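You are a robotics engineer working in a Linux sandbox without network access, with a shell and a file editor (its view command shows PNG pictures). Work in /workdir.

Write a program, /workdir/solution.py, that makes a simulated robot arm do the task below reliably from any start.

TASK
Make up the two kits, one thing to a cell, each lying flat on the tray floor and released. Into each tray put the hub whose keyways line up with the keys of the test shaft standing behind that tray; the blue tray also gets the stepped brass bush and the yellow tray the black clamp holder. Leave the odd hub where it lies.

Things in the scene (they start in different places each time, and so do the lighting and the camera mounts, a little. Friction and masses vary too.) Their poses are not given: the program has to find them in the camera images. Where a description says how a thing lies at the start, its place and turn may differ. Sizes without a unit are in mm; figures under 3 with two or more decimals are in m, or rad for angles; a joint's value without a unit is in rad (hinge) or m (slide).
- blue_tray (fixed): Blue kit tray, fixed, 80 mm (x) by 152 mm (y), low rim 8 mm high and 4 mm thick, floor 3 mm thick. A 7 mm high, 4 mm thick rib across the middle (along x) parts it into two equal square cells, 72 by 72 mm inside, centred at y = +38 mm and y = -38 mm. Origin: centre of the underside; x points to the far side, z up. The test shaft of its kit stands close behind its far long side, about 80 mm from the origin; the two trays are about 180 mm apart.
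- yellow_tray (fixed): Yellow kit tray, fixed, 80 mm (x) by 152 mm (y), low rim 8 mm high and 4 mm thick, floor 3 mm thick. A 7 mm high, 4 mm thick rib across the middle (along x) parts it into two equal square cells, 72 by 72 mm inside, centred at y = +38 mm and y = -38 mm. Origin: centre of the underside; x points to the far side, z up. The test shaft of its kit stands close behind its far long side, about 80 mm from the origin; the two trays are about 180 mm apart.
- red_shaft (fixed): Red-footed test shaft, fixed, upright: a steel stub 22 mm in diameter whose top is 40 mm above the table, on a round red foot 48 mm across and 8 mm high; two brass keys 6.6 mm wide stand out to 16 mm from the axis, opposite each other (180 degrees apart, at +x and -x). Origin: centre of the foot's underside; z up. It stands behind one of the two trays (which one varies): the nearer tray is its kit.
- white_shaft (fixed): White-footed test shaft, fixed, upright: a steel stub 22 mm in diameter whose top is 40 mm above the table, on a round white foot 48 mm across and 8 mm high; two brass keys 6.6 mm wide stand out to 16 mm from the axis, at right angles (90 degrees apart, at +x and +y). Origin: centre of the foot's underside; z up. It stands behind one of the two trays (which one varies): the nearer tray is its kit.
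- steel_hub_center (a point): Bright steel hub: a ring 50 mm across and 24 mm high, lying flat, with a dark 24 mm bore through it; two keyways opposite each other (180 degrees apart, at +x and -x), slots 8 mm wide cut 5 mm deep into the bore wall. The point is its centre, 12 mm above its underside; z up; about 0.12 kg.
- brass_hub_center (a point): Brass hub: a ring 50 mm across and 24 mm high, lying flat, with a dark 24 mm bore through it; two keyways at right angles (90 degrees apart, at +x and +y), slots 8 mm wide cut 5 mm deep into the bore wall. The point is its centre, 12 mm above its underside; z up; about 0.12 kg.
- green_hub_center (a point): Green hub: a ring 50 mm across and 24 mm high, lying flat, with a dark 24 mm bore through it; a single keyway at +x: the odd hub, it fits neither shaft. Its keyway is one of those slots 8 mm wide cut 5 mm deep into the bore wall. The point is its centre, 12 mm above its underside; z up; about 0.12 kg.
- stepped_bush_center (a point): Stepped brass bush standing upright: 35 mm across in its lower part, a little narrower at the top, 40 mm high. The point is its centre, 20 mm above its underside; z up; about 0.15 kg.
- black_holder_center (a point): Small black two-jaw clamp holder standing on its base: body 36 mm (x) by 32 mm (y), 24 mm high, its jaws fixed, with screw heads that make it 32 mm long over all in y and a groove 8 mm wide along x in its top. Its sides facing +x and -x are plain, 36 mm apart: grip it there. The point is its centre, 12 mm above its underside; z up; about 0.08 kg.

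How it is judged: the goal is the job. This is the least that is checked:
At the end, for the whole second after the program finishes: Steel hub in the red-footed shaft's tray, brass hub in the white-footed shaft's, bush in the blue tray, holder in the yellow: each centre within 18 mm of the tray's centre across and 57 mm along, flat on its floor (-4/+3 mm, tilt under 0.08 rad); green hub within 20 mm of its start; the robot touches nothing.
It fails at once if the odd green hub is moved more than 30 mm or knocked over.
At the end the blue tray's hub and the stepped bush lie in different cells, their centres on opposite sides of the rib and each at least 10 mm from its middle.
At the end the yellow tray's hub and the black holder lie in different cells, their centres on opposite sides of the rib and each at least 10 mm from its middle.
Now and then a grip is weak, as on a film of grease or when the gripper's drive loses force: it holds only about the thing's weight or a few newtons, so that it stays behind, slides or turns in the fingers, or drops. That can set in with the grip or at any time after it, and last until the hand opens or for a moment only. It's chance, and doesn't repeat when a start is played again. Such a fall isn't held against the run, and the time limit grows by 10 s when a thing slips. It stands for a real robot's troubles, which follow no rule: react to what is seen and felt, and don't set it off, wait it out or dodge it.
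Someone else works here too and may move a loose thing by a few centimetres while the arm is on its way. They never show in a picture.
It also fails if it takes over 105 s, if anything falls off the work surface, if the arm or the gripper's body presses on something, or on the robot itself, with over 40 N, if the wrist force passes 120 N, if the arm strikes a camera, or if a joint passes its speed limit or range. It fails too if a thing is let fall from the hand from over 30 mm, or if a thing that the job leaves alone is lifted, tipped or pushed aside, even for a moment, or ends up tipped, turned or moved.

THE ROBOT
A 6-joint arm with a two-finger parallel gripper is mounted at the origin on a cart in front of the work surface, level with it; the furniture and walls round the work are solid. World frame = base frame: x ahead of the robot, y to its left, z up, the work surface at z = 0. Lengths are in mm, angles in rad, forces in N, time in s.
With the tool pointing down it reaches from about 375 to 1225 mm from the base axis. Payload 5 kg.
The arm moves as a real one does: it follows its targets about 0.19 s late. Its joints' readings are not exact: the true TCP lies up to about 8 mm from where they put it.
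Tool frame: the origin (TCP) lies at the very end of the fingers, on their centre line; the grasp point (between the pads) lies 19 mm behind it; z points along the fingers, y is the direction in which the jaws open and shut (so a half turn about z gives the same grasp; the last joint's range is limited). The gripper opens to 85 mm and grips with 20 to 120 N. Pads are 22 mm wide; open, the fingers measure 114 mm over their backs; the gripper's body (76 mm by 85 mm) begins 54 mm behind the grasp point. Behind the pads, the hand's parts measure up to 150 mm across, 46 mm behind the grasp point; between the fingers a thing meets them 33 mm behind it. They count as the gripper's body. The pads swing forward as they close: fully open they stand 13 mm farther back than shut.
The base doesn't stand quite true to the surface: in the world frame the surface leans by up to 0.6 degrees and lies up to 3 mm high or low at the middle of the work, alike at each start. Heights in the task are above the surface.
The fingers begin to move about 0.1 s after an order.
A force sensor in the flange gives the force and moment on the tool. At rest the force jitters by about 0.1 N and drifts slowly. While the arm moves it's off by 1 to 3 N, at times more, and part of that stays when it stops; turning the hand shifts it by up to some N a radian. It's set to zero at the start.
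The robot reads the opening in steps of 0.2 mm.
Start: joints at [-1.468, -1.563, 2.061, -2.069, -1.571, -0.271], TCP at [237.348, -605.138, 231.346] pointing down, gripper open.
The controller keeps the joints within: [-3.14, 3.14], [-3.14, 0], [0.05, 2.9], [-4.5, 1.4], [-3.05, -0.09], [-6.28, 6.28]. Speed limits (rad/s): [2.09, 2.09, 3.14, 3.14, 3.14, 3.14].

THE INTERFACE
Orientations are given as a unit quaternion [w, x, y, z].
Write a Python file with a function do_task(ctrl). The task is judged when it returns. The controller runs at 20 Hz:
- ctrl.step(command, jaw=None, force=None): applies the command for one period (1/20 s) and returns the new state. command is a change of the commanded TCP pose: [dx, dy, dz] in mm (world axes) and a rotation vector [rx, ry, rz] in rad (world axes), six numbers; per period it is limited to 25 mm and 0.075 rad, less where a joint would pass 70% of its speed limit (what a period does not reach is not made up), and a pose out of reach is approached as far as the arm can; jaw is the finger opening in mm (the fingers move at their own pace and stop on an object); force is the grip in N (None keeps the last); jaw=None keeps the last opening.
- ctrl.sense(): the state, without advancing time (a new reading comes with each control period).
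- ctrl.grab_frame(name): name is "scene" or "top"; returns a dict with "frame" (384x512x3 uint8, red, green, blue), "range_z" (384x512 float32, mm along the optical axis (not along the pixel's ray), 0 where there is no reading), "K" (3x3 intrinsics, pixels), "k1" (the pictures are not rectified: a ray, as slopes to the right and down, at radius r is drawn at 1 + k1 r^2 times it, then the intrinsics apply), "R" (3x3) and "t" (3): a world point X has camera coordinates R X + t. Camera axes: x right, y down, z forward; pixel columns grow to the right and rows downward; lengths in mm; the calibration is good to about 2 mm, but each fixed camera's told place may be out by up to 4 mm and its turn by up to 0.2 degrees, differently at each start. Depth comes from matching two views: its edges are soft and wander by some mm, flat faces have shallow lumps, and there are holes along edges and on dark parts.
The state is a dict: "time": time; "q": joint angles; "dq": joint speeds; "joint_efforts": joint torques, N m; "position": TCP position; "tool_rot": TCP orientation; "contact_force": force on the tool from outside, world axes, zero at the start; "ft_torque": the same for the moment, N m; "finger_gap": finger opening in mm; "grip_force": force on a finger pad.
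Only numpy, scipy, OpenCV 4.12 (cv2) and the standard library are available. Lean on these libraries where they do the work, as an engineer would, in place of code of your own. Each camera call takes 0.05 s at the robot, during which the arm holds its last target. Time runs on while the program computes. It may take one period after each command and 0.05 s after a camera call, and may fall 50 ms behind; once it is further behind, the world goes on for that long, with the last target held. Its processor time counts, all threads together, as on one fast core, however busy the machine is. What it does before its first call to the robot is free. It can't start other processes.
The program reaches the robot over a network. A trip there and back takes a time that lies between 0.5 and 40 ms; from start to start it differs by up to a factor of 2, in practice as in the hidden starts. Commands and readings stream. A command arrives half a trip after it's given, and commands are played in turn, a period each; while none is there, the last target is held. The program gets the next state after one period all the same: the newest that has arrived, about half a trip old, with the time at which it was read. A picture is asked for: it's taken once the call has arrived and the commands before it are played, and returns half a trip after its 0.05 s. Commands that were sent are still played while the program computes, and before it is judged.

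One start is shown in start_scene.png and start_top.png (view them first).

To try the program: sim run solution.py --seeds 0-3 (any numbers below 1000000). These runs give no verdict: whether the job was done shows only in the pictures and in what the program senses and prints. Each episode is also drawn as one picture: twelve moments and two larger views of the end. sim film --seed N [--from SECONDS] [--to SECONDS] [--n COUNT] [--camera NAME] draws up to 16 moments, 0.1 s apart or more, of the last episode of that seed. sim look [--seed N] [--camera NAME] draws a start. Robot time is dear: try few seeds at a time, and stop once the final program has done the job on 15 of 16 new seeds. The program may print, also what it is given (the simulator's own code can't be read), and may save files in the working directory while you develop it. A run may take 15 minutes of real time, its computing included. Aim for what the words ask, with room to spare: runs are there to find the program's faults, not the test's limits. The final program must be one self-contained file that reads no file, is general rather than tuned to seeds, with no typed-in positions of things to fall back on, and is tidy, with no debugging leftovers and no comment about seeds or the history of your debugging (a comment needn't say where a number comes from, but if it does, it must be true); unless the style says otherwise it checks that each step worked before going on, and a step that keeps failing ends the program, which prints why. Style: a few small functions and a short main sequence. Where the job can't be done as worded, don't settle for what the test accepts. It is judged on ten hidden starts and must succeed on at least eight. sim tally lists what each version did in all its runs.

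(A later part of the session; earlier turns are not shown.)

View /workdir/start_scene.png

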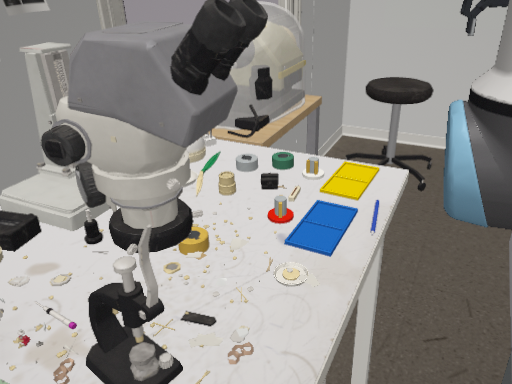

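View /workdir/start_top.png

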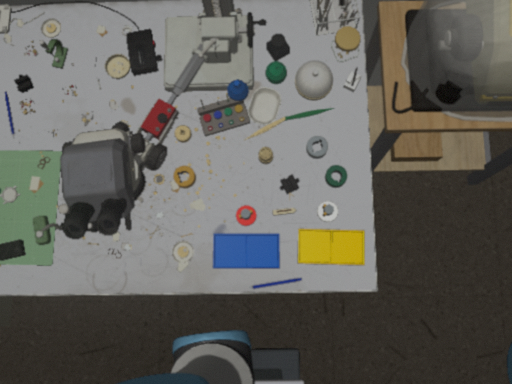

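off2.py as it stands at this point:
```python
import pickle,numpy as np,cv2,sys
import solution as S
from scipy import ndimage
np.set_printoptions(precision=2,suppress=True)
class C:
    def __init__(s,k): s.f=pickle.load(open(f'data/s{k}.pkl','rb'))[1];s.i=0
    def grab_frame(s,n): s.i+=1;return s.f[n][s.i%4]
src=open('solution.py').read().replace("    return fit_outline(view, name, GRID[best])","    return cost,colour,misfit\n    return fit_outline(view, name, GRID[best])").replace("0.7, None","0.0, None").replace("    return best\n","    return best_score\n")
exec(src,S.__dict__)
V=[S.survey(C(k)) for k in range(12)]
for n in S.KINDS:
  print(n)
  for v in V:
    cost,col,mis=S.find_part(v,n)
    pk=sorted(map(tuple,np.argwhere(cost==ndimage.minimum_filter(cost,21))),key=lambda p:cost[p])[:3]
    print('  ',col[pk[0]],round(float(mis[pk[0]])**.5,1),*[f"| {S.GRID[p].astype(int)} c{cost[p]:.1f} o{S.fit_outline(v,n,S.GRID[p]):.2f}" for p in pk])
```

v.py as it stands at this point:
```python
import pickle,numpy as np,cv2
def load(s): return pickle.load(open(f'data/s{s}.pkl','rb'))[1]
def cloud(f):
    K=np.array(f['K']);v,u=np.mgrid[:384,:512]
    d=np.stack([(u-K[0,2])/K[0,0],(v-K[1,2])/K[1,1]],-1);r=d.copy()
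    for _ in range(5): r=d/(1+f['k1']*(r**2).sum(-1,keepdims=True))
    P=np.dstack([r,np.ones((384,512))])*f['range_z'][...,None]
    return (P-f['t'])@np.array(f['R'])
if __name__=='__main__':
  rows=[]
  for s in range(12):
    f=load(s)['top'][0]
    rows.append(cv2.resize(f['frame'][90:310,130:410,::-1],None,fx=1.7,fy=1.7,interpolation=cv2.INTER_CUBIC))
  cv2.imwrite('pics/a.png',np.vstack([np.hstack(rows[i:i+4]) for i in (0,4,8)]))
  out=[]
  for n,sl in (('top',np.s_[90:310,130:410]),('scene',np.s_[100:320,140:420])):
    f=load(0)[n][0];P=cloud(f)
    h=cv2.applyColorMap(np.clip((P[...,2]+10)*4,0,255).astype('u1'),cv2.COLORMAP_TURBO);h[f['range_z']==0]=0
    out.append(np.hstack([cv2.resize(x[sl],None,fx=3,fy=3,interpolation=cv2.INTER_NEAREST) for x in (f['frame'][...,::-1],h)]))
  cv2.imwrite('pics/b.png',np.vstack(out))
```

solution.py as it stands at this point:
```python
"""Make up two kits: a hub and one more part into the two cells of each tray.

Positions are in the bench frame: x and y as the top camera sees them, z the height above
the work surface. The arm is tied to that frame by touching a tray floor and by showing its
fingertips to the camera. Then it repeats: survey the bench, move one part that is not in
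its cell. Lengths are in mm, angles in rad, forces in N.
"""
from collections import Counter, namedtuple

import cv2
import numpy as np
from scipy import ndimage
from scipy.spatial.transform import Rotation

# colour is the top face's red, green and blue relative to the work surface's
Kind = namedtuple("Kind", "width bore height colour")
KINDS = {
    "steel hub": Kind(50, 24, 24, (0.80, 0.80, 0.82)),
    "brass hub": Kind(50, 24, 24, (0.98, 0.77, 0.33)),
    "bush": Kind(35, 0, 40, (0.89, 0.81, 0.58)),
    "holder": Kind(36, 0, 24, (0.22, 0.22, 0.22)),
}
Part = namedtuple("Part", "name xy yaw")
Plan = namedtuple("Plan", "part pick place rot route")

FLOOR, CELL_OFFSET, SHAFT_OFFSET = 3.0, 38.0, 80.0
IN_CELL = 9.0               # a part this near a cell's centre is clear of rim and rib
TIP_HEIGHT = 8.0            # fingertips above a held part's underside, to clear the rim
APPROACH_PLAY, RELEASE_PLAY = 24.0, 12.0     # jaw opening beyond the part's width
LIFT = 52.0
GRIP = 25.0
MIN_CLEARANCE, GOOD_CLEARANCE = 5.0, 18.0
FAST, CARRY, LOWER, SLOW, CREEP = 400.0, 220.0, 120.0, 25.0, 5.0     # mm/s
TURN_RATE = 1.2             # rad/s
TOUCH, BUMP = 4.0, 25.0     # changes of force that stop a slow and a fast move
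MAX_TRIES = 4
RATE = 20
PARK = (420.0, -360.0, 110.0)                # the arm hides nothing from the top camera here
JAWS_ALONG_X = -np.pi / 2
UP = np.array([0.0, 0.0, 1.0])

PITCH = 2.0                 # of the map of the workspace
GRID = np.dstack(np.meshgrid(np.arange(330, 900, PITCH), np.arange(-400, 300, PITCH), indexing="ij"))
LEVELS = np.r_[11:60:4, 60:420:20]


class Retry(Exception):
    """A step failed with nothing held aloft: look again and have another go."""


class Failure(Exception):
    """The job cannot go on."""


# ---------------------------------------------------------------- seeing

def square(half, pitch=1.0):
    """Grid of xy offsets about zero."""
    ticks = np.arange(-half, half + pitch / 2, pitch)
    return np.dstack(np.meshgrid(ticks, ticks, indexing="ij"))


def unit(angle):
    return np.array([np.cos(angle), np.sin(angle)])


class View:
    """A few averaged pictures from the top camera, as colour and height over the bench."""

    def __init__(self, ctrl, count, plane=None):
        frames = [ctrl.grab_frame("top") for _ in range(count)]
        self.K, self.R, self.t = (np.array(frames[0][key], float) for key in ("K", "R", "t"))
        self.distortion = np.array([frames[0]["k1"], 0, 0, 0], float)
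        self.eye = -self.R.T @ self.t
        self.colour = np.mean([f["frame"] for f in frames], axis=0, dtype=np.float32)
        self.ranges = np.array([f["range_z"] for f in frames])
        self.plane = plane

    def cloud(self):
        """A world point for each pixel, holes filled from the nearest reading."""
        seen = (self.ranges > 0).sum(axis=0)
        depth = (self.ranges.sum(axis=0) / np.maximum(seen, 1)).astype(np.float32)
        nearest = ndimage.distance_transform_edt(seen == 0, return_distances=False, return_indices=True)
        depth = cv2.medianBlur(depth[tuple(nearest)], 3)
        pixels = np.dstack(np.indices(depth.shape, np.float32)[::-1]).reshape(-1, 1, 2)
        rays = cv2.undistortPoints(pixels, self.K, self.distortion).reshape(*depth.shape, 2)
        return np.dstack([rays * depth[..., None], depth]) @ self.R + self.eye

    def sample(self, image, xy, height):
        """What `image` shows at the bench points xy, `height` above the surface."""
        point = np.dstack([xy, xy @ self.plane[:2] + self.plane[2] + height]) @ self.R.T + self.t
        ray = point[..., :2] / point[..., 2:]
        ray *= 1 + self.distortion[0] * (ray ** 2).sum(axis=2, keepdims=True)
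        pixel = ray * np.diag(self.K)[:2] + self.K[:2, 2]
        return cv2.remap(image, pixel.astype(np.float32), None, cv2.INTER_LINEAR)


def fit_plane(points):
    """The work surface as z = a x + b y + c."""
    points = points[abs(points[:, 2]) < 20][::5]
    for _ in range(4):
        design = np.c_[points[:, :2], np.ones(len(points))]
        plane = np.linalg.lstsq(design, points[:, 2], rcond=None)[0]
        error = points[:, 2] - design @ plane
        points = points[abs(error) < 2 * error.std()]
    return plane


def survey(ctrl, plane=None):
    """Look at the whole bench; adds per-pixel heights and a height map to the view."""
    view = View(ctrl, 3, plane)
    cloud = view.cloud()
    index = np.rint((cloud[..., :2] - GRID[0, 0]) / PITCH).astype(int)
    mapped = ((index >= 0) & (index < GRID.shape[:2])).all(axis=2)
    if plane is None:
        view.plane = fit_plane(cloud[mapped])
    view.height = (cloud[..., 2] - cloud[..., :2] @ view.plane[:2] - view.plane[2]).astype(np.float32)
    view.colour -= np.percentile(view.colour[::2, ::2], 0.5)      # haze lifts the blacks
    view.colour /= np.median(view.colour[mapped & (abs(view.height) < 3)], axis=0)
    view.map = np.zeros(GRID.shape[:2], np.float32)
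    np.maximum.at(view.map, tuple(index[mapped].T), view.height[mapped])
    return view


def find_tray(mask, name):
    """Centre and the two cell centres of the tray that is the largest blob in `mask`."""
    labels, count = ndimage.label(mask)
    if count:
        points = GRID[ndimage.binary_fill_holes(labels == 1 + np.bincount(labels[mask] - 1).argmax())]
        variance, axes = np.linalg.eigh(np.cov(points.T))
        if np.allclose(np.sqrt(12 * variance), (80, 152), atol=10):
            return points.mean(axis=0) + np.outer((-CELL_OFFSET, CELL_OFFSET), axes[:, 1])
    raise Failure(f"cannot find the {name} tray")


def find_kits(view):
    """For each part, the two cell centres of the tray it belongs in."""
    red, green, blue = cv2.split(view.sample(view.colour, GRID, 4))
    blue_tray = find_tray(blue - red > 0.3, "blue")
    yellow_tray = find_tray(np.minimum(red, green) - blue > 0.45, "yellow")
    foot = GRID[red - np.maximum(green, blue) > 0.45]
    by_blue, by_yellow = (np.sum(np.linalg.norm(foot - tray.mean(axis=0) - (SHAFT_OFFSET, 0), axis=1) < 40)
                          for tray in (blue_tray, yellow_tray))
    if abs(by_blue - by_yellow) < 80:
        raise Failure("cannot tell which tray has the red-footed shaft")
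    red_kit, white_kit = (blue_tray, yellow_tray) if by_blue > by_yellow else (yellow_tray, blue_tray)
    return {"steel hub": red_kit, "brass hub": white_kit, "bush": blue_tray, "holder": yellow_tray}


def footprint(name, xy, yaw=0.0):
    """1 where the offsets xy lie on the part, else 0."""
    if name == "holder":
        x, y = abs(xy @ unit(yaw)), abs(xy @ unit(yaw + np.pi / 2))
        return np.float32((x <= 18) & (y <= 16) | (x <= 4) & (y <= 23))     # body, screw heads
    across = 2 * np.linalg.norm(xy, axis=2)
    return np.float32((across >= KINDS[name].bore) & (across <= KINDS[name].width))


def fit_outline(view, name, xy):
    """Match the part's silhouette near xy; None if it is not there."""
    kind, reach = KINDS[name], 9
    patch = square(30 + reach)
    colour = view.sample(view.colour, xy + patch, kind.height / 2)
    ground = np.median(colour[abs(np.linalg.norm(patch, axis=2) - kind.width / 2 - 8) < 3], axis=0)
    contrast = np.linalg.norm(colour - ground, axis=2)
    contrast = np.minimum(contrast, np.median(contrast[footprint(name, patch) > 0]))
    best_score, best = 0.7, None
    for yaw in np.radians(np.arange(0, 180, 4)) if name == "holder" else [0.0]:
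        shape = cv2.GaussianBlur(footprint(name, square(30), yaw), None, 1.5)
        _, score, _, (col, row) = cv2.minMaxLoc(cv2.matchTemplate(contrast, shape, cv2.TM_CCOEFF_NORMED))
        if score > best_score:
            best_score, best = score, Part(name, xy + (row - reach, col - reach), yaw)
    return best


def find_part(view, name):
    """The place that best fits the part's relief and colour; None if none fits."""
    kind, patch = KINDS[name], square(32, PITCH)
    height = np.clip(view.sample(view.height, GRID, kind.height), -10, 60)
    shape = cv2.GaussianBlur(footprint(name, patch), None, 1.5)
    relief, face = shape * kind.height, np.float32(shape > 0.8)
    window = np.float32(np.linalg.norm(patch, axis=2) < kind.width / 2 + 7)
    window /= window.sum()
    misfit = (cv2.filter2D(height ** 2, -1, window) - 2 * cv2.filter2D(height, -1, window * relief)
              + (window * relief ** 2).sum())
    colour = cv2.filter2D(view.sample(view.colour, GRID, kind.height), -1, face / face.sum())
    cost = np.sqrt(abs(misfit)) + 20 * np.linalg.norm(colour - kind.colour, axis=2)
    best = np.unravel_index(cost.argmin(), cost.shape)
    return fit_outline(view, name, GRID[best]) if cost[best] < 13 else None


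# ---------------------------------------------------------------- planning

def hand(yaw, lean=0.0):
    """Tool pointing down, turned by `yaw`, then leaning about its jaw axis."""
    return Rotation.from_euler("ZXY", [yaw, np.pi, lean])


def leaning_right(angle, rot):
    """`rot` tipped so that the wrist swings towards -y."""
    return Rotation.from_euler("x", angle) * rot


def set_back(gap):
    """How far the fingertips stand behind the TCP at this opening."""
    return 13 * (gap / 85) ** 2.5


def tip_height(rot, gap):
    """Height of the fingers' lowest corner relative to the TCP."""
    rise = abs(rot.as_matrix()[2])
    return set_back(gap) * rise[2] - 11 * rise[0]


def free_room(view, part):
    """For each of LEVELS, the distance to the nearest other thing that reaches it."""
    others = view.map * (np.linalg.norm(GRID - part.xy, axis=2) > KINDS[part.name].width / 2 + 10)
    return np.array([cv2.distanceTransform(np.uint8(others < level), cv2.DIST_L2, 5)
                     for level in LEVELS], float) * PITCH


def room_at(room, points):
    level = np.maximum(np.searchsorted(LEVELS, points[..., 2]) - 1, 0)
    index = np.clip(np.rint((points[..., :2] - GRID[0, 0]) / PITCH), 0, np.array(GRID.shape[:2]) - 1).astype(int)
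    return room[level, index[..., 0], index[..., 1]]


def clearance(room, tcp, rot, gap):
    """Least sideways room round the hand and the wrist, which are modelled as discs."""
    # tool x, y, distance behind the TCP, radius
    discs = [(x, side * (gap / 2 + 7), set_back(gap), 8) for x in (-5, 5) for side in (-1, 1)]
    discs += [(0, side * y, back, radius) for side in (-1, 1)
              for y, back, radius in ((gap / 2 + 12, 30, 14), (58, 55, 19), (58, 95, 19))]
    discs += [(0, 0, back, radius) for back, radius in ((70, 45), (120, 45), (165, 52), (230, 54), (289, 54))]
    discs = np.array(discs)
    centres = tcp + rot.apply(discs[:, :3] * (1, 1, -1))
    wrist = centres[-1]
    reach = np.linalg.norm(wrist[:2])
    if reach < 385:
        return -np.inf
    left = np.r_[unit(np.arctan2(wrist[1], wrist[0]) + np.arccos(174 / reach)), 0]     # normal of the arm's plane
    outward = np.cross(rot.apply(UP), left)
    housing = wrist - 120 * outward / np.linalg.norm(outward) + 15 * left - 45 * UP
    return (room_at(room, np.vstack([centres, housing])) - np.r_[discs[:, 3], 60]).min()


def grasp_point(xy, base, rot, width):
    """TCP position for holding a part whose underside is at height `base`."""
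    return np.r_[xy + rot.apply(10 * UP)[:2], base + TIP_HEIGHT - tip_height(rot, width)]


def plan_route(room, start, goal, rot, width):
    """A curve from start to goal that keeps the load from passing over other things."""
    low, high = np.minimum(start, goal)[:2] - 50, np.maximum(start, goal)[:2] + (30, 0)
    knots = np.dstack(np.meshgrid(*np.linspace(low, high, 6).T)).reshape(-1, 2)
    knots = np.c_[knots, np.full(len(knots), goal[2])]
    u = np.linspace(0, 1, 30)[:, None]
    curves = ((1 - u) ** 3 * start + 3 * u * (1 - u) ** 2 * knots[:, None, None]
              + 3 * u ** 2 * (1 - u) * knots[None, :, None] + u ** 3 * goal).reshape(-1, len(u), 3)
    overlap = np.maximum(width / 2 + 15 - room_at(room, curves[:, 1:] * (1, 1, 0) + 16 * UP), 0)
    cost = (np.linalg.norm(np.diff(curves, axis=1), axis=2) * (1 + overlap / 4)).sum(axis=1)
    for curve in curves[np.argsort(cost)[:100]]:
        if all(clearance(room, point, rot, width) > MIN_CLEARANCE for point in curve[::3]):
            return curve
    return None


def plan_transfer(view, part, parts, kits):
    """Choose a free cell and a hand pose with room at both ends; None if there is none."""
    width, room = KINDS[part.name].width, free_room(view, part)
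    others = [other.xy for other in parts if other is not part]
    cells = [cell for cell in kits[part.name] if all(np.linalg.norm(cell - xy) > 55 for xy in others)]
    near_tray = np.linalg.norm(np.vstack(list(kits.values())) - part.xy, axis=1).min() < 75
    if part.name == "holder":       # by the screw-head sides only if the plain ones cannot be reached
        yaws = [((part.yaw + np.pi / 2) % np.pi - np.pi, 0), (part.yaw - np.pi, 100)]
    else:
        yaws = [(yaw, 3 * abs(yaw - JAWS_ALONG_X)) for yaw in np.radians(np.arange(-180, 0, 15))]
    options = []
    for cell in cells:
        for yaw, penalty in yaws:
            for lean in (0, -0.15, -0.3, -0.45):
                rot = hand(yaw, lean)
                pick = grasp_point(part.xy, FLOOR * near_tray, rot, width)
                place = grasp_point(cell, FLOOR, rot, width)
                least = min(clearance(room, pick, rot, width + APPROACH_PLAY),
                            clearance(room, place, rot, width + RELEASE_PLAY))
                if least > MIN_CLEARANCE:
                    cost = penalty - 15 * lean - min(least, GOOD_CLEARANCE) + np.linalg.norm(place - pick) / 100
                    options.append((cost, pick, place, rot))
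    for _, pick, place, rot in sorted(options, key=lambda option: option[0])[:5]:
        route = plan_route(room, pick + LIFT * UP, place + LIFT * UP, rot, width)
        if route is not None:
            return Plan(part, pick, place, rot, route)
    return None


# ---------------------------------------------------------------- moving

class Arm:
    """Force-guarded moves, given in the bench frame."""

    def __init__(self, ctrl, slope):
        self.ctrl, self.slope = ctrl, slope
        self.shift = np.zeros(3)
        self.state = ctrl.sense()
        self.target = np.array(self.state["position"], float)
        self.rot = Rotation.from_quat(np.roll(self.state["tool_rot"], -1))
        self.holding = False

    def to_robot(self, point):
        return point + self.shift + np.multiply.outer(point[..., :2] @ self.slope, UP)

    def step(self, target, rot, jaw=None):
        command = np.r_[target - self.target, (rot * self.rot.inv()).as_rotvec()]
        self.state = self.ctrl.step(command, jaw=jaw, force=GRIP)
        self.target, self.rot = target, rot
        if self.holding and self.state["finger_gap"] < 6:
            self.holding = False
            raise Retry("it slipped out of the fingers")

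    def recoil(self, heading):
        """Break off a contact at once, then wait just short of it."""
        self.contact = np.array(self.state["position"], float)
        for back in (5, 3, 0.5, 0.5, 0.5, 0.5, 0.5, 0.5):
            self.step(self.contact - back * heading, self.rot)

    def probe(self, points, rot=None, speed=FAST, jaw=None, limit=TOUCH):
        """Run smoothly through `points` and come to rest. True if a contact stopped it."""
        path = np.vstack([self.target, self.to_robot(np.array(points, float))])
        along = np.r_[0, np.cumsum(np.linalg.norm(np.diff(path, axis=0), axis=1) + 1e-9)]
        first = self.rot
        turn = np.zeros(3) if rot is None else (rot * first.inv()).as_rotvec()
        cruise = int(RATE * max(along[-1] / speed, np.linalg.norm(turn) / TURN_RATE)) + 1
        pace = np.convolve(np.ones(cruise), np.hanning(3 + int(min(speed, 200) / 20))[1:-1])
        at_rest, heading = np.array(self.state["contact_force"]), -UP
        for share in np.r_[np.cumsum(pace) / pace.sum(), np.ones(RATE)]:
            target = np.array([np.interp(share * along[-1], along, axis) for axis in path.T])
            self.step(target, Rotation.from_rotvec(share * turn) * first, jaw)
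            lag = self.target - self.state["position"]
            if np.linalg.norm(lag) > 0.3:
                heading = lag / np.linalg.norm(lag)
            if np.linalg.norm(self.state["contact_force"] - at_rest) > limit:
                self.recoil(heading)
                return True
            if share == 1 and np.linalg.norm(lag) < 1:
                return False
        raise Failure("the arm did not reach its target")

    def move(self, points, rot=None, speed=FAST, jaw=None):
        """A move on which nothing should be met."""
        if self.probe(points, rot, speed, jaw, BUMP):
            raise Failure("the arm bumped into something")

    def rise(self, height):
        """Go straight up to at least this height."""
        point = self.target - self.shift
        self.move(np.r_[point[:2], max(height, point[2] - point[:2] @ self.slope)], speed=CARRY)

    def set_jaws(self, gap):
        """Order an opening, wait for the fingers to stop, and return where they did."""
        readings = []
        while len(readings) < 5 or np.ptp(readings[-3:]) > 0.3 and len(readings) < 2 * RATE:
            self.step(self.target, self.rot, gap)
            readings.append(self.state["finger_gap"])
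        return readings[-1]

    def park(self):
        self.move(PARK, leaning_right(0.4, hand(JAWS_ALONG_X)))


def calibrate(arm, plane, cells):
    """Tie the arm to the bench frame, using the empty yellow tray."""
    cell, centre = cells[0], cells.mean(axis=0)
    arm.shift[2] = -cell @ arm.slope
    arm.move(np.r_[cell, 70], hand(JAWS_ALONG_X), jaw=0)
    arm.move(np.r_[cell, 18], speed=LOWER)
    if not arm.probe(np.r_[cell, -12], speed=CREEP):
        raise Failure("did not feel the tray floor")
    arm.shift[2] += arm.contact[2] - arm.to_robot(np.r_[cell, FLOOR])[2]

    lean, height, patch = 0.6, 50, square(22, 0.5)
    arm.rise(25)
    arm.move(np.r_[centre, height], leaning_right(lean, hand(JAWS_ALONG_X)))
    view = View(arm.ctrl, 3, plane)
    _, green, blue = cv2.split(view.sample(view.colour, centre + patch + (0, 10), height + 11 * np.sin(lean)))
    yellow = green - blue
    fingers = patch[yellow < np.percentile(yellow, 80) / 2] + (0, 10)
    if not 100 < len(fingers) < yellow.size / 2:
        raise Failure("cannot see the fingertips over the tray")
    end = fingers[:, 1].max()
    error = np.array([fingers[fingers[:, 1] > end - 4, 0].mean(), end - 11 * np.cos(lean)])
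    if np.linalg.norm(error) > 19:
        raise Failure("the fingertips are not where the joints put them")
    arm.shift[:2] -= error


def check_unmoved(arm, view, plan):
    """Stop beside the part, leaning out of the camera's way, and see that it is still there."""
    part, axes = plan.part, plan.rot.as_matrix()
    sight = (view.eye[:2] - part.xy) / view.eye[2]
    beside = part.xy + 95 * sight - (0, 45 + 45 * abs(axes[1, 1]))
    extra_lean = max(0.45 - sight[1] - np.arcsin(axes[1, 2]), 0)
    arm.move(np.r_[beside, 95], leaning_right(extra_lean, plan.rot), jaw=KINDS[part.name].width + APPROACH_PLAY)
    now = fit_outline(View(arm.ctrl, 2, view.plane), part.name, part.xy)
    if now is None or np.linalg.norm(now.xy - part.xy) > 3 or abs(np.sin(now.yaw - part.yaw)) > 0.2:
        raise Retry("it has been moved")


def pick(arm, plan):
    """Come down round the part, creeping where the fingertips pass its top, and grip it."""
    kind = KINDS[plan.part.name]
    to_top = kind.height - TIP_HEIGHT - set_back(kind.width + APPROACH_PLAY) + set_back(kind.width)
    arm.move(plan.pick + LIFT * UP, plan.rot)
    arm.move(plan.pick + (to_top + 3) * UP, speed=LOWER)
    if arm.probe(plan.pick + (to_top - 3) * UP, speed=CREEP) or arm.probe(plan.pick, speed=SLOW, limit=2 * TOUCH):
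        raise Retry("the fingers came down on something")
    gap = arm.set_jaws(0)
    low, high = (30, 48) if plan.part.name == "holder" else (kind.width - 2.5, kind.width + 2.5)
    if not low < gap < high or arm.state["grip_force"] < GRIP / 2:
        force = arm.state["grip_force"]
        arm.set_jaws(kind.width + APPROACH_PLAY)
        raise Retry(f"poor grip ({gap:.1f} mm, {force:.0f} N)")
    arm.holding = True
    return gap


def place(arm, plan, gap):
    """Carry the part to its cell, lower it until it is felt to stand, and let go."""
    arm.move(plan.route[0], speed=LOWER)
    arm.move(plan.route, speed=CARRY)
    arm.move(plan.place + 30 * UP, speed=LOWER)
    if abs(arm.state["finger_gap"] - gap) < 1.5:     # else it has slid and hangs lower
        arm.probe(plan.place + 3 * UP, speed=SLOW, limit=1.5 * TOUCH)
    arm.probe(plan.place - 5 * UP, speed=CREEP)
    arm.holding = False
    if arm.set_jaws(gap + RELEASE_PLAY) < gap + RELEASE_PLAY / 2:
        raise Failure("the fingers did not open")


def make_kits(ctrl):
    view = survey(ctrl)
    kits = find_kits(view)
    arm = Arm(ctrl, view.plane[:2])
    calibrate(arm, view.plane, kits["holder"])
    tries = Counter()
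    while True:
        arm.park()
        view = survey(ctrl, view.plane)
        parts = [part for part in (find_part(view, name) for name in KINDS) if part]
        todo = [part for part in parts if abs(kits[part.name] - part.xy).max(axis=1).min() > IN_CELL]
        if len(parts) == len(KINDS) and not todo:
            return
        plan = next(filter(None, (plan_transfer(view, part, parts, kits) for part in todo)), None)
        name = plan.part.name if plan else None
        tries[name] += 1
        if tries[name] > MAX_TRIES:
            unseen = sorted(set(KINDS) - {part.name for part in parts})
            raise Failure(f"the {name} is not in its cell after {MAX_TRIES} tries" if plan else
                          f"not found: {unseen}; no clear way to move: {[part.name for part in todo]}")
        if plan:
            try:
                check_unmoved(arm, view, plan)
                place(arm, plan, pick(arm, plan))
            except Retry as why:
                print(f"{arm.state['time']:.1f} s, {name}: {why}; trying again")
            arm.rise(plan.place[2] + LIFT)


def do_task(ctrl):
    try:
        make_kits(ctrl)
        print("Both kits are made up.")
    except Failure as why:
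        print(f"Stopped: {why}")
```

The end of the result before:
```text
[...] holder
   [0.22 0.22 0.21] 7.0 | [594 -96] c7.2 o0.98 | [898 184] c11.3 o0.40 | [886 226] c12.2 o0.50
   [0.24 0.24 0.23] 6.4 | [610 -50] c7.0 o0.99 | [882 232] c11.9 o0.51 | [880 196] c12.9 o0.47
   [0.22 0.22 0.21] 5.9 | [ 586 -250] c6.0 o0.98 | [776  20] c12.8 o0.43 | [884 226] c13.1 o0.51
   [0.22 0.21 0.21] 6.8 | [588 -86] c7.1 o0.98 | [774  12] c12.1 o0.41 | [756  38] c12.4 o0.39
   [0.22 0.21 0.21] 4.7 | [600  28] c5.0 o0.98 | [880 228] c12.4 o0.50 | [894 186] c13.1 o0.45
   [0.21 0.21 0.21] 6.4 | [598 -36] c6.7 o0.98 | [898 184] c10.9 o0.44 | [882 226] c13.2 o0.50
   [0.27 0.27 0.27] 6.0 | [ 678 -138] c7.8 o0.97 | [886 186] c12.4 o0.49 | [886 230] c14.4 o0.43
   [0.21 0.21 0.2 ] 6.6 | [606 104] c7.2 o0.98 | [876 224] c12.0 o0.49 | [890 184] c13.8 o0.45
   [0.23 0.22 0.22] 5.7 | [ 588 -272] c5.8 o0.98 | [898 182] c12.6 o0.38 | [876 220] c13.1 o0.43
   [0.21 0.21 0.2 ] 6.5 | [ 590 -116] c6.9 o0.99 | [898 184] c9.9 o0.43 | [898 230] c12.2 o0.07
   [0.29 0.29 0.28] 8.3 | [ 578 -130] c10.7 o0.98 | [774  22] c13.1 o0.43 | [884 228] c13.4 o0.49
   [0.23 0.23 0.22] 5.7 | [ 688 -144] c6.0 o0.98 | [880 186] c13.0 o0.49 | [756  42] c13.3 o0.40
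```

```bash
cd /workdir; python3 - <<'E'
t=open('solution.py').read()
t=t.replace("(0.80, 0.80, 0.82)","(0.77, 0.78, 0.80)").replace("(0.98, 0.77, 0.33)","(0.95, 0.73, 0.28)").replace("(0.89, 0.81, 0.58)","(0.85, 0.76, 0.53)").replace("(0.22, 0.22, 0.22)","(0.23, 0.23, 0.23)")
a=t.index("    cost = np.sqrt(abs(misfit))");b=t.index("# ---------------------------------------------------------------- planning")
t=t[:a]+'''    off = colour - kind.colour
    cost = np.sqrt(abs(misfit)) + 20 * abs(off.mean(axis=2)) + 60 * off.std(axis=2)     # tint counts most
    spots = (cost == ndimage.minimum_filter(cost, 21)) & (cost < 14)
    ranked = GRID[spots][np.argsort(cost[spots])]
    return next(filter(None, (fit_outline(view, name, xy) for xy in ranked[:4])), None)


'''+t[b:]
open('solution.py','w').write(t)
t=open('off2.py').read()
t=t.replace('.replace("    return fit_outline(view, name, GRID[best])","    return cost,colour,misfit\\n    return fit_outline(view, name, GRID[best])")','.replace("    spots = (","    return cost,colour,misfit\\n    spots = (")')
open('off2.py','w').write(t)
E
python3 off2.py | cut -c22-100
cat > tail.py <<'E'

# ---- development logging
import pickle, os
class _Log:
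    def __init__(s,c): s.c=c;s.rows=[];s.frames=[]
    def sense(s): return s.c.sense()
    def step(s,d,jaw=None,force=None):
        r=s.c.step(d,jaw=jaw,force=force);s.rows.append(np.r_[r['time'],r['position'],r['contact_force'],r['finger_gap'],r['grip_force']]);return r
    def grab_frame(s,n):
        f=s.c.grab_frame(n);s.frames.append((s.rows[-1][0] if s.rows else 0,f));return f
_do=do_task
def _wrap(name,show):
    f=globals()[name]
    def g(*a):
        r=f(*a);show(a,r);return r
    globals()[name]=g
def do_task(ctrl):
    np.set_printoptions(precision=1,suppress=True);L=_Log(ctrl);now=lambda:f"{L.rows[-1][0]:.1f}" if L.rows else 0
    K={};last={}
    _wrap('find_kits',lambda a,r:K.update(r))
    _wrap('calibrate',lambda a,r:print(now(),'shift',a[0].shift[:2],'floor',round(a[0].contact[2],1)))
    def fp(a,r):
        if r is None: print(now(),a[1],'NOT FOUND');last.pop(a[1],0);return
        if a[1] not in last or np.linalg.norm(last[a[1]]-r.xy)>2.5:
            d=r.xy-K[a[1]];d=d[np.linalg.norm(d,axis=1).argmin()]
            if last.get(a[1]) is not None: print(now(),'  seen',a[1],last[a[1]],'->',r.xy,'off cell',d)
        last[a[1]]=r.xy
    _wrap('find_part',fp)
    _wrap('pick',lambda a,r:print(now(),'pick',a[1].part.name,a[1].rot.as_euler('ZXY')[[0,2]].round(2).tolist(),'gap %.1f F %.0f'%(r,a[0].state['grip_force'])))
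    _wrap('place',lambda a,r:print(now(),'  placed dz %.1f'%(a[0].target-a[0].to_robot(a[1].place))[2]))
    try: _do(L)
    finally:
        os.makedirs('logs',exist_ok=True);k=int(L.frames[0][1]['frame'].sum());pickle.dump((np.array(L.rows),L.frames),open(f'logs/{k}.pkl','wb'));print('log',k)
E
cat > run.sh <<'E'
cat solution.py tail.py > dev.py; sim run dev.py --seeds $1 | tee g.log
python3 - <<'P'
import re,os
for b in re.split(r'(?m)^(?=seed \d+:)',open('g.log').read()):
    s=re.match(r'seed (\d+):',b);k=re.search(r'log (\d+)',b)
    if s and k: os.rename(f'logs/{k[1]}.pkl',f'logs/s{s[1]}.pkl')
P
E
bash run.sh 0-1
```

```text

.2 | [ 696 -150] c3.4 o0.83 | [724 -10] c12.7 o0.14 | [796  50] c12.9 o0.18
.3 | [654  16] c5.5 o0.86 | [790  58] c11.4 o0.16 | [610 -74] c12.6 o0.19
.8 | [628 -38] c4.2 o0.86 | [798  48] c12.4 o0.10 | [ 566 -232] c13.3 o0.16
.6 | [650 -10] c4.8 o0.85 | [776  74] c12.9 o0.15 | [792  50] c13.0 o0.09
.0 | [656 -32] c4.8 o0.88 | [788  52] c13.2 o0.15 | [576  36] c13.2 o0.10
.6 | [594  78] c4.7 o0.85 | [794  52] c11.9 o0.15 | [570 -52] c13.0 o0.09
.3 | [590 -94] c4.3 o0.89 | [ 652 -144] c12.2 o0.15 | [792  52] c12.4 o0.18
.2 | [ 588 -254] c6.4 o0.89 | [610 128] c12.8 o0.24 | [792  48] c12.8 o0.10
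.6 | [564  72] c6.1 o0.81 | [644 -48] c13.1 o0.72 | [792  46] c13.1 o0.11
.8 | [ 648 -240] c4.4 o0.86 | [794  52] c13.2 o0.13 | [662 -90] c13.4 o0.22
.4 | [600  36] c6.0 o0.86 | [ 558 -134] c12.6 o0.09 | [794  54] c13.9 o0.14
.4 | [ 594 -256] c4.9 o0.83 | [788  50] c12.3 o0.11 | [754 -52] c12.6 o0.18

.2 | [ 598 -276] c5.3 o0.92 | [482 -90] c19.7 o0.44 | [482  30] c19.7 o0.43
.6 | [ 632 -280] c7.3 o0.91 | [ 486 -206] c16.7 o0.10 | [ 404 -204] c20.9 o0.00
.3 | [588 102] c5.4 o0.92 | [492 -36] c15.8 o0.06 | [432  38] c18.7 o0.32
.6 | [ 604 -296] c6.5 o0.92 | [ 412 -160] c19.2 o0.44 | [ 460 -162] c19.3 o0.44
.6 | [ 584 -264] c4.8 o0.93 | [490 -22] c17.3 o0.09 | [758 -28] c21.4 o0.39
.7 | [ 598 -270] c5.7 o0.91 | [762 -32] c20.9 o0.39 | [592  76] c22.8 o0.86
.2 | [604  80] c5.5 o0.91 | [502 -26] c20.6 o0.10 | [762 -32] c22.2 o0.38
.7 | [ 592 -140] c4.6 o0.94 | [ 586 -252] c21.9 o0.89 | [760 -30] c22.2 o0.40
.3 | [ 680 -162] c6.4 o0.91 | [760 -36] c19.9 o0.34 | [ 510 -210] c22.5 o0.86
.9 | [ 700 -162] c5.4 o0.91 | [ 500 -198] c17.5 o0.09 | [764 -32] c21.7 o0.39
.1 | [ 624 -270] c5.8 o0.91 | [488 -30] c20.2 o0.06 | [468  22] c21.3 o0.43
.3 | [632 -78] c4.9 o0.92 | [472 -56] c14.4 o0.06 | [458  32] c20.4 o0.42

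.6 | [658  76] c7.0 o0.84 | [ 534 -214] c17.1 o0.52 | [710 104] c18.7 o0.75
.1 | [ 694 -128] c7.5 o0.88 | [510 -20] c16.8 o0.82 | [708 108] c18.2 o0.73
.6 | [ 680 -198] c6.3 o0.88 | [530 -40] c15.8 o0.53 | [710 108] c17.2 o0.76
.3 | [ 632 -150] c4.6 o0.91 | [520 -40] c17.2 o0.54 | [ 614 -304] c17.7 o0.26
.0 | [ 642 -202] c5.3 o0.91 | [ 596 -264] c17.9 o0.34 | [708 104] c18.8 o0.77
.4 | [658 -88] c6.9 o0.90 | [518 -38] c17.0 o0.55 | [706 110] c18.2 o0.75
.2 | [ 592 -242] c8.5 o0.92 | [536 -26] c17.7 o0.54 | [720 106] c18.6 o0.78
.2 | [ 666 -190] c5.6 o0.90 | [516 -40] c16.4 o0.59 | [702 108] c18.7 o0.76
.6 | [ 586 -186] c6.4 o0.92 | [ 518 -212] c16.4 o0.53 | [ 680 -178] c19.1 o0.36
.7 | [598  20] c7.3 o0.91 | [ 536 -196] c15.1 o0.59 | [ 696 -154] c18.2 o0.06
.4 | [656  -8] c7.9 o0.88 | [524 -26] c16.8 o0.57 | [ 538 -212] c18.1 o0.79
.5 | [ 594 -154] c6.2 o0.91 | [506 -46] c16.0 o0.47 | [702 110] c17.0 o0.76

.2 | [592 -96] c7.5 o0.98 | [898 184] c11.4 o0.40 | [780  18] c12.3 o0.42
.4 | [610 -50] c6.8 o0.99 | [882 232] c12.4 o0.51 | [778  26] c12.6 o0.40
.4 | [ 586 -248] c6.2 o0.98 | [778  22] c11.8 o0.42 | [882 224] c13.1 o0.46
.8 | [588 -86] c7.4 o0.98 | [776  14] c11.3 o0.40 | [890 178] c12.7 o0.47
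.8 | [598  28] c5.0 o0.98 | [880 228] c12.8 o0.50 | [888 184] c12.9 o0.47
.6 | [596 -34] c6.8 o0.98 | [898 184] c10.9 o0.44 | [780  18] c12.7 o0.40
.0 | [ 678 -138] c7.0 o0.97 | [882 188] c12.3 o0.46 | [778  22] c13.0 o0.40
.0 | [608 104] c7.4 o0.98 | [876 224] c12.3 o0.49 | [776  18] c13.2 o0.41
.7 | [ 588 -272] c6.0 o0.98 | [774  22] c11.4 o0.41 | [898 180] c12.9 o0.48
.6 | [ 588 -114] c6.9 o0.99 | [898 184] c10.1 o0.43 | [898 230] c12.7 o0.07
.3 | [ 578 -130] c9.8 o0.98 | [778  22] c11.1 o0.41 | [898 186] c13.9 o0.47
.7 | [ 688 -144] c6.0 o0.98 | [772  18] c12.2 o0.42 | [882 184] c12.9 o0.49
seed 0: ran (61.24 s, 1.67 s of it while the program computed)
  peaks (forces smoothed over 0.04 s; joint_speed as a share of its limit): {'wrist_N': 26.4, 'joint_speed': 0.4}
  printed:
    8.2 shift [ 0.1 -2.9] floor 7.8
    16.3 pick steel hub [1.57, -3.14] gap 48.5 F 27
    23.0   placed dz -0.3
    25.2   seen steel hub [ 696. -148.] -> [ 455. -180.] off cell [1.1 0.1]
    31.0 pick brass hub [1.57, -3.14] gap 48.9 F 26
    37.7   placed dz -0.2
    40.2   seen brass hub [ 598. -278.] -> [456. -68.] off cell [-0.8 -1.2]
    46.8 pick holder [2.83, -3.14] gap 35.3 F 26
    53.0   placed dz 0.0
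    55.8   seen holder [598. -94.] -> [454.  10.] off cell [-0.2  0.9]
    Stopped: not found: []; no clear way to move: ['bush']
    log 62902061
seed 1: ran (73.88 s, 1.16 s of it while the program computed)
  peaks (forces smoothed over 0.04 s; joint_speed as a share of its limit): {'wrist_N': 27.67, 'joint_speed': 0.43}
  printed:
    7.9 shift [ 4.  -7.4] floor 7.3
    16.0 pick steel hub [1.57, -3.14] gap 48.5 F 27
    22.8   placed dz 0.0
    25.1   seen steel hub [653.  13.] -> [ 443. -165.] off cell [-0.9  1.4]
    31.0 pick brass hub [1.57, -3.14] gap 49.4 F 25
    38.0   placed dz -1.2
    40.5   seen brass hub [ 633. -280.] -> [439. -70.] off cell [-2.  -0.8]
    47.3 pick bush [1.57, -3.14] gap 34.3 F 25
    54.4   placed dz -1.3
    57.1   seen bush [ 695. -128.] -> [432.   5.] off cell [-3.7 -1.6]
    63.4 pick holder [1.08, -3.14] gap 35.3 F 25
    70.0   placed dz 0.4
    72.2   seen holder [613. -48.] -> [ 442. -241.] off cell [-0.5  1.4]
    Both kits are made up.
    log 61631603
seed 0 drawn, picture: /workdir/pics/film_18_0.png
seed 1 drawn, picture: /workdir/pics/film_18_1.png
2 run
```

```bash
cd /workdir; cat > dbg.py <<'E'
import pickle,numpy as np,cv2,sys
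import solution as S
np.set_printoptions(precision=1,suppress=True,linewidth=160)
rows,fr=pickle.load(open(f'logs/s{sys.argv[1]}.pkl','rb'))
class C:
    def __init__(s,i): s.i=i-1
    def grab_frame(s,n): s.i+=1;return fr[s.i][1]
v0=S.survey(C(0));kits=S.find_kits(v0);v=S.survey(C(len(fr)-3),v0.plane)
if __name__=='__main__':
  src=open('solution.py').read().replace("    return (room_at(room, np.vstack","    LAST[:]=[room_at(room, np.vstack([centres, housing])) - np.r_[discs[:, 3], 60]]\n    return (room_at(room, np.vstack");S.LAST=[];exec(src,S.__dict__)
  parts=[S.find_part(v,n) for n in S.KINDS];p=parts[2];room=S.free_room(v,p)
  for yaw in (-1.57,-2.1,-1.05):
    r=S.hand(yaw,-.3)
    for xy in (p.xy,*kits[p.name]):
        S.LAST[:]=[];print(yaw,xy,S.clearance(room,S.grasp_point(xy,0,r,35),r,47),S.LAST)
  T=[cv2.resize(cv2.applyColorMap(np.clip(np.sqrt(x.map[::-1,::-1])*12,0,255).astype('u1'),cv2.COLORMAP_TURBO),None,fx=2,fy=2,interpolation=0) for x in (v0,v)]
  cv2.imwrite('pics/a.png',np.hstack(T+[cv2.resize(fr[-1][1]['frame'][...,::-1],(760,570))]))
E
python3 dbg.py 0
```

View /workdir/pics/a.png

View /workdir/pics/film_18_1.png

```text
-1.57 [661.  78.] 14.78759765625 [array([ 16.4,  20. ,  22.8,  14.8,  36.3,  28.9,  41.4,  43.2,  50.5,  62.5,  26.5,  40.5,  47.5,  91.1, 127.8,  62. ])]
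-1.57 [ 447.8 -255.8] -20.031005859375 [array([ 36.4,  42.3,  46.4,  51.1,  53.2,  83.3,  74.5,  41.5,  23. ,  13. ,  23.8,  14.6,  -1.6, -14.5, -20. ,  18.8])]
-1.57 [ 453.9 -180.1] -6.0 [array([ -4. ,  -1.6,  -6. ,  -2. ,  35.5, 150.6, 142.2, 106.7, 100.2,  88.2,  86. ,  74.9,  56.7,  38.8,  27.2,  88. ])]
-2.1 [661.  78.] 19.756595611572266 [array([ 30.8,  20. ,  36. ,  28. ,  55.9,  58.5,  69.7,  24.8,  19.8,  30.9,  22.6,  33. ,  38. ,  76. , 109.6,  48. ])]
-2.1 [ 447.8 -255.8] -50.0 [array([ 54.4,  27.2,  61.2,  35.9,  69.2,  54.5,  43.7,  59.1,  55.4,  44.2,  18.2,   5.4, -15.6, -34.4, -50. ,  34.8])]
-2.1 [ 453.9 -180.1] -6.0 [array([ -3.6,  -2.4,  -6. ,  -1.6,  39.2, 122.6, 109.8, 108.3, 132.5, 121.4,  82.4,  69.2,  48.7,  29.1,  11.1, 105.5])]
-1.05 [661.  78.] -0.21860122680664062 [array([ 14.8,  10.4,  14.8,   9.6,  20.8,  -0.2,   6.6,  58. ,  73.8,  82.6,  24.9,  32.5,  41.9,  87.4, 125.8,  50.7])]
-1.05 [ 447.8 -255.8] 0.5999984741210938 [array([ 20.8,  47.1,  30. ,  43.2,  44.3, 114.9, 106.5,  32.8,   3.8,   0.6,  30.6,  29.4,  19.6,  18.7,  21.9,  32.3])]
-1.05 [ 453.9 -180.1] -4.0 [array([ -3.6,   0. ,  -4. ,  -1.6,  48. , 174.5, 170.2,  95.6,  76.9,  68.1,  92.5,  87.7,  74.8,  68. ,  63.6,  98.7])]
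```

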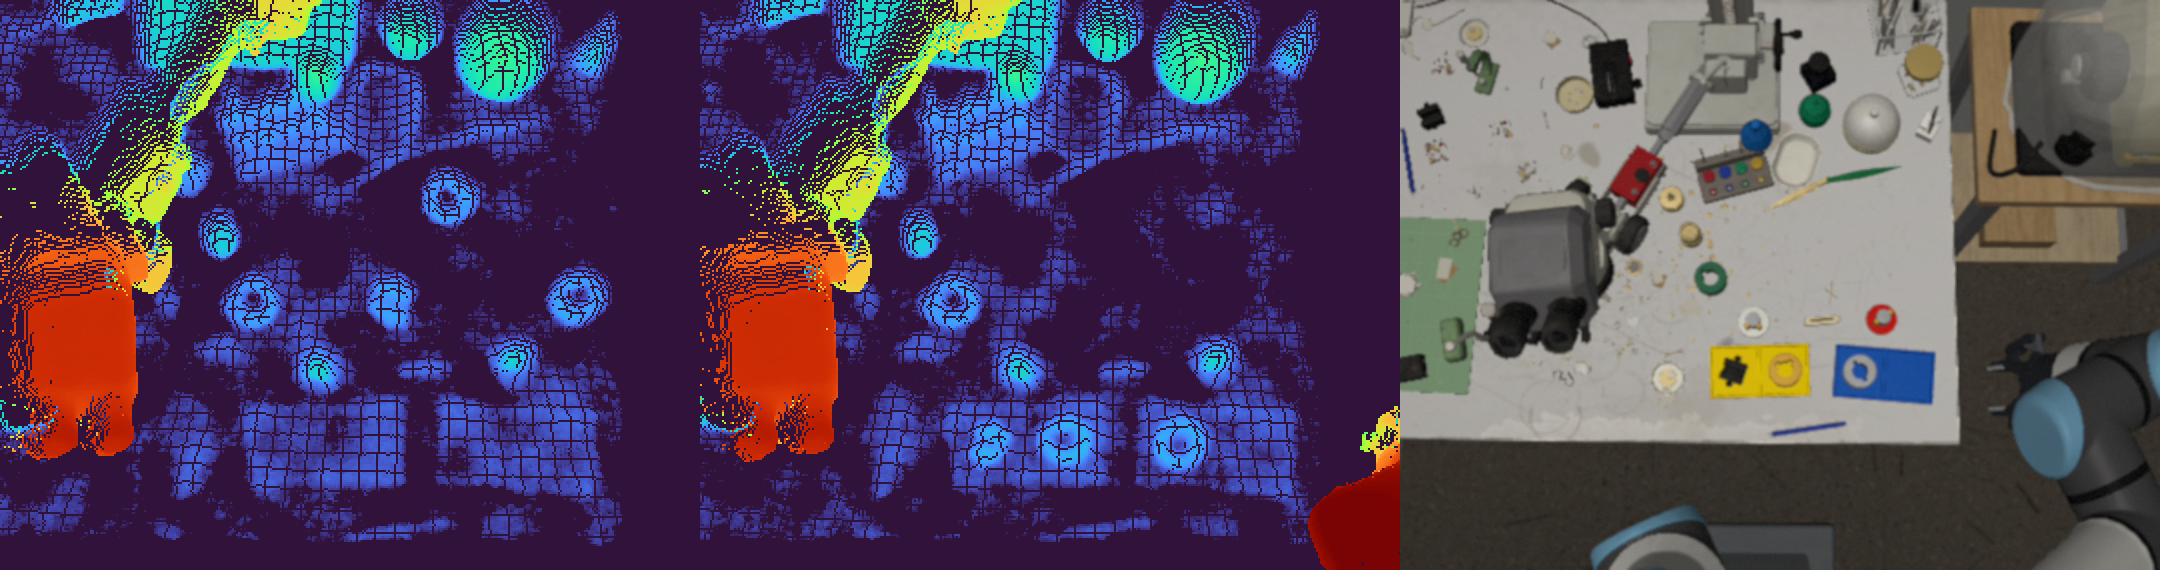

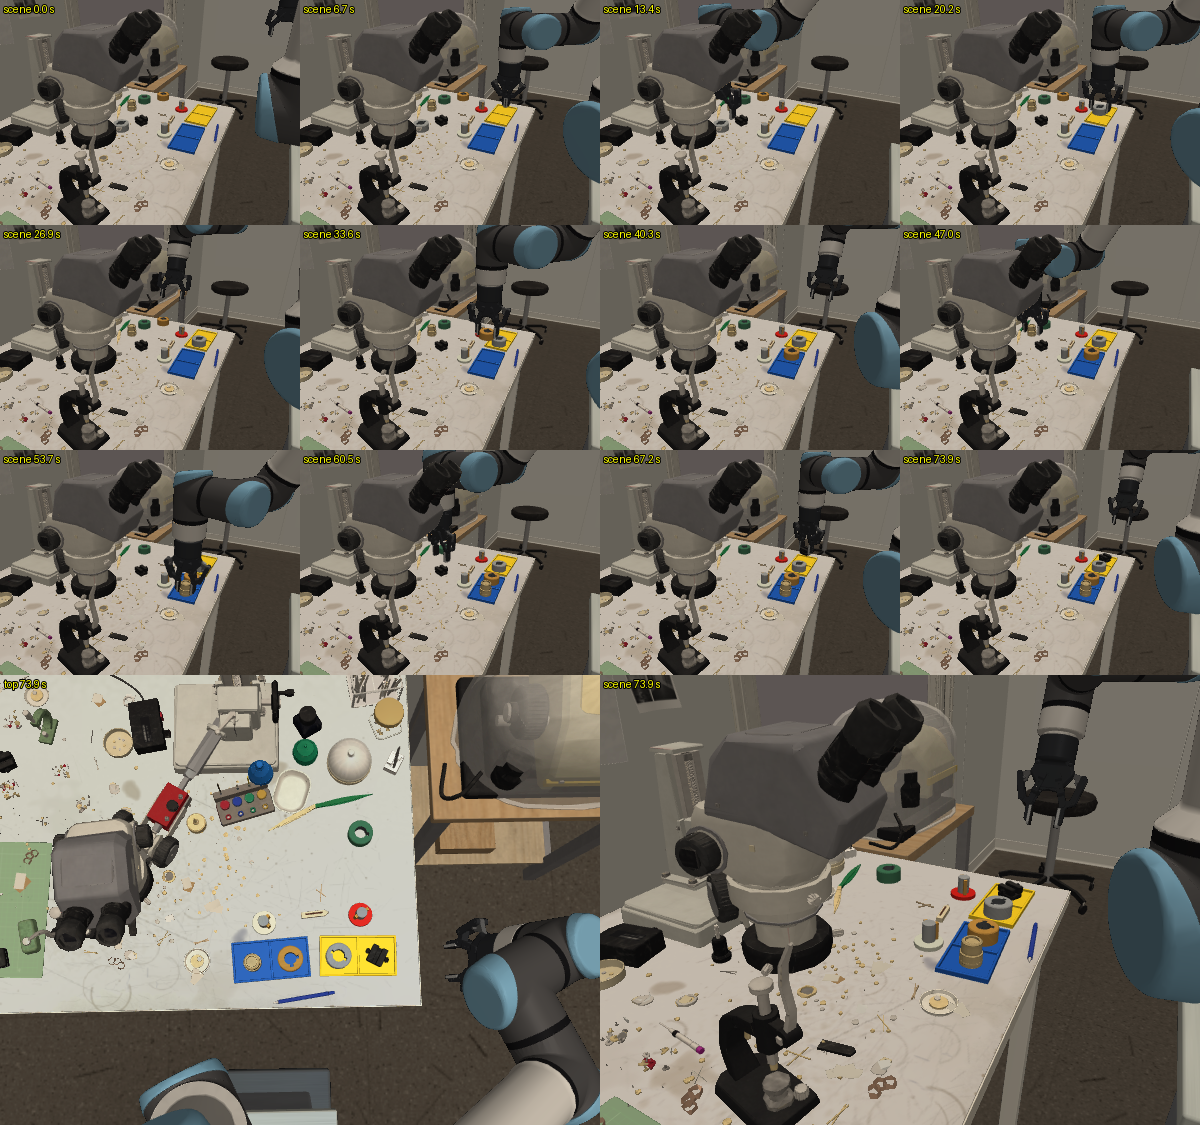

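```bash
cd /workdir; python3 - <<'E'
t=open('solution.py').read()
a=t.index("def survey");b=t.index("def find_tray")
t=t[:a]+'''def survey(ctrl, first=None):
    """Look at the whole bench; adds per-pixel heights and a height map to the view.

    The surface and the tall things are kept from the first survey, which the arm is not in.
    """
    view = View(ctrl, 3)
    cloud = view.cloud()
    index = np.rint((cloud[..., :2] - GRID[0, 0]) / PITCH).astype(int)
    mapped = ((index >= 0) & (index < GRID.shape[:2])).all(axis=2)
    view.plane = first.plane if first else fit_plane(cloud[mapped])
    view.height = (cloud[..., 2] - cloud[..., :2] @ view.plane[:2] - view.plane[2]).astype(np.float32)
    view.colour -= np.percentile(view.colour[::2, ::2], 0.5)      # haze lifts the blacks
    view.colour /= np.median(view.colour[mapped & (abs(view.height) < 3)], axis=0)
    view.map = np.zeros(GRID.shape[:2], np.float32)
    np.maximum.at(view.map, tuple(index[mapped].T), view.height[mapped])
    if first:
        view.map = np.maximum(view.map * (view.map < TALL), first.map * (first.map >= TALL))
    return view


'''+t[b:]
t=t.replace("LEVELS = np.r_[11:60:4, 60:420:20]","TALL = 60                   # higher than any loose part\nLEVELS = np.r_[11:TALL:4, TALL:420:20]")
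t=t.replace("""    view = survey(ctrl)
    kits = find_kits(view)
    arm = Arm(ctrl, view.plane[:2])
    calibrate(arm, view.plane,""","""    first = survey(ctrl)
    kits = find_kits(first)
    arm = Arm(ctrl, first.plane[:2])
    calibrate(arm, first.plane,""").replace("survey(ctrl, view.plane)","survey(ctrl, first)")
t=t.replace("(kind.width - 2.5, kind.width + 2.5)","(kind.width - 3.5, kind.width + 2)")
open('solution.py','w').write(t)
E
sed -i 's/v0.plane)/v0)/' dbg.py; bash run.sh 0,2,7,8 2>&1 | grep -v drawn
```

```text
seed 0: ran (94.08 s, 1.52 s of it while the program computed)
  peaks (forces smoothed over 0.04 s; joint_speed as a share of its limit): {'wrist_N': 26.4, 'joint_speed': 0.4}
  printed:
    8.2 shift [ 0.1 -2.9] floor 7.8
    16.3 pick steel hub [1.57, -3.14] gap 48.5 F 27
    23.0   placed dz -0.3
    25.2   seen steel hub [ 696. -148.] -> [ 455. -180.] off cell [1.1 0.1]
    31.1 pick brass hub [1.57, -3.14] gap 48.9 F 26
    32.4 s, brass hub: it slipped out of the fingers; trying again
    34.3   seen brass hub [ 598. -278.] -> [ 599. -267.] off cell [ 142.2 -200.2]
    40.2 pick brass hub [1.57, -3.14] gap 48.7 F 26
    46.9   placed dz -0.2
    49.4   seen brass hub [ 599. -267.] -> [455. -68.] off cell [-1.8 -1.2]
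    56.5 pick bush [1.05, 2.84] gap 34.3 F 26
    57.3 s, bush: it slipped out of the fingers; trying again
    59.9   seen bush [661.  78.] -> [664.  90.] off cell [210.1 270.1]
    67.0 pick bush [1.31, 2.84] gap 34.3 F 25
    74.8   placed dz -0.0
    76.8   seen bush [664.  90.] -> [ 449. -250.] off cell [1.2 5.8]
    83.3 pick holder [2.83, -3.14] gap 35.3 F 26
    89.6   placed dz 0.0
    92.4   seen holder [598. -94.] -> [454.  10.] off cell [-0.2  0.9]
    Both kits are made up.
    log 62902061
seed 2: ran (74.38 s, 1.02 s of it while the program computed)
  peaks (forces smoothed over 0.04 s; joint_speed as a share of its limit): {'wrist_N': 26.06, 'joint_speed': 0.4}; upsets: ['steel_hub was moved 19 mm at 2.2 s']
  printed:
    8.1 shift [ 0.1 -3.9] floor 7.8
    16.3 pick steel hub [1.57, -3.14] gap 49.6 F 25
    22.7   placed dz 0.0
    25.2   seen steel hub [643. -47.] -> [448. -67.] off cell [0.1 1.4]
    31.7 pick brass hub [1.31, 2.84] gap 48.7 F 25
    38.6   placed dz 1.0
    40.9   seen brass hub [588. 103.] -> [ 447. -175.] off cell [1.8 3.7]
    47.6 pick bush [1.57, -3.14] gap 34.3 F 25
    54.4   placed dz 0.0
    56.4   seen bush [ 682. -200.] -> [ 441. -253.] off cell [0.9 1.5]
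    63.0 pick holder [2.9, -3.14] gap 35.3 F 26
    69.8   placed dz -0.7
    72.7   seen holder [ 589. -249.] -> [452.   8.] off cell [-1.5  0.6]
    Both kits are made up.
    log 65322299
seed 7: ran (73.32 s, 1.11 s of it while the program computed)
  peaks (forces smoothed over 0.04 s; joint_speed as a share of its limit): {'wrist_N': 27.37, 'joint_speed': 0.55}
  printed:
    7.9 shift [ 2.7 -2.4] floor 7.3
    15.2 pick steel hub [1.57, -3.14] gap 49.2 F 25
    21.9   placed dz 0.1
    24.4   seen steel hub [ 587. -254.] -> [435. -71.] off cell [-2.3 -2.7]
    30.6 pick brass hub [1.57, -3.14] gap 49.2 F 25
    36.6   placed dz 0.3
    38.9   seen brass hub [ 595. -141.] -> [ 443. -172.] off cell [-2.1  0.1]
    45.7 pick bush [0.79, -3.14] gap 34.3 F 25
    52.8   placed dz -0.2
    55.5   seen bush [ 667. -194.] -> [437.   8.] off cell [-3.5  0.3]
    62.0 pick holder [1.36, 2.69] gap 35.3 F 25
    69.6   placed dz 0.1
    71.7   seen holder [607. 101.] -> [ 450. -246.] off cell [0.7 1.9]
    Both kits are made up.
    log 60048479
seed 8: ran (73.45 s, 1.01 s of it while the program computed)
  peaks (forces smoothed over 0.04 s; joint_speed as a share of its limit): {'wrist_N': 23.87, 'joint_speed': 0.47}; upsets: ['steel_hub was moved 16 mm at 2.8 s']
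  printed:
    8.1 shift [4.1 0.1] floor 7.8
    16.5 pick steel hub [1.57, 2.99] gap 49.1 F 25
    23.2   placed dz 0.7
    25.4   seen steel hub [572.  82.] -> [ 439. -168.] off cell [0.9 4.3]
    31.6 pick brass hub [1.57, -3.14] gap 49.6 F 25
    38.4   placed dz -0.9
    40.9   seen brass hub [ 680. -162.] -> [451. -78.] off cell [-1.4 -1.3]
    47.4 pick bush [1.05, -3.14] gap 34.3 F 25
    54.1   placed dz -5.0
    56.4   seen bush [ 586. -187.] -> [ 441. -246.] off cell [-0.8  2.3]
    62.3 pick holder [1.5, -3.14] gap 35.3 F 26
    69.1   placed dz -0.2
    71.8   seen holder [ 588. -270.] -> [452.  -2.] off cell [-1.2 -1.3]
    Both kits are made up.
    log 60536293
4 run
```

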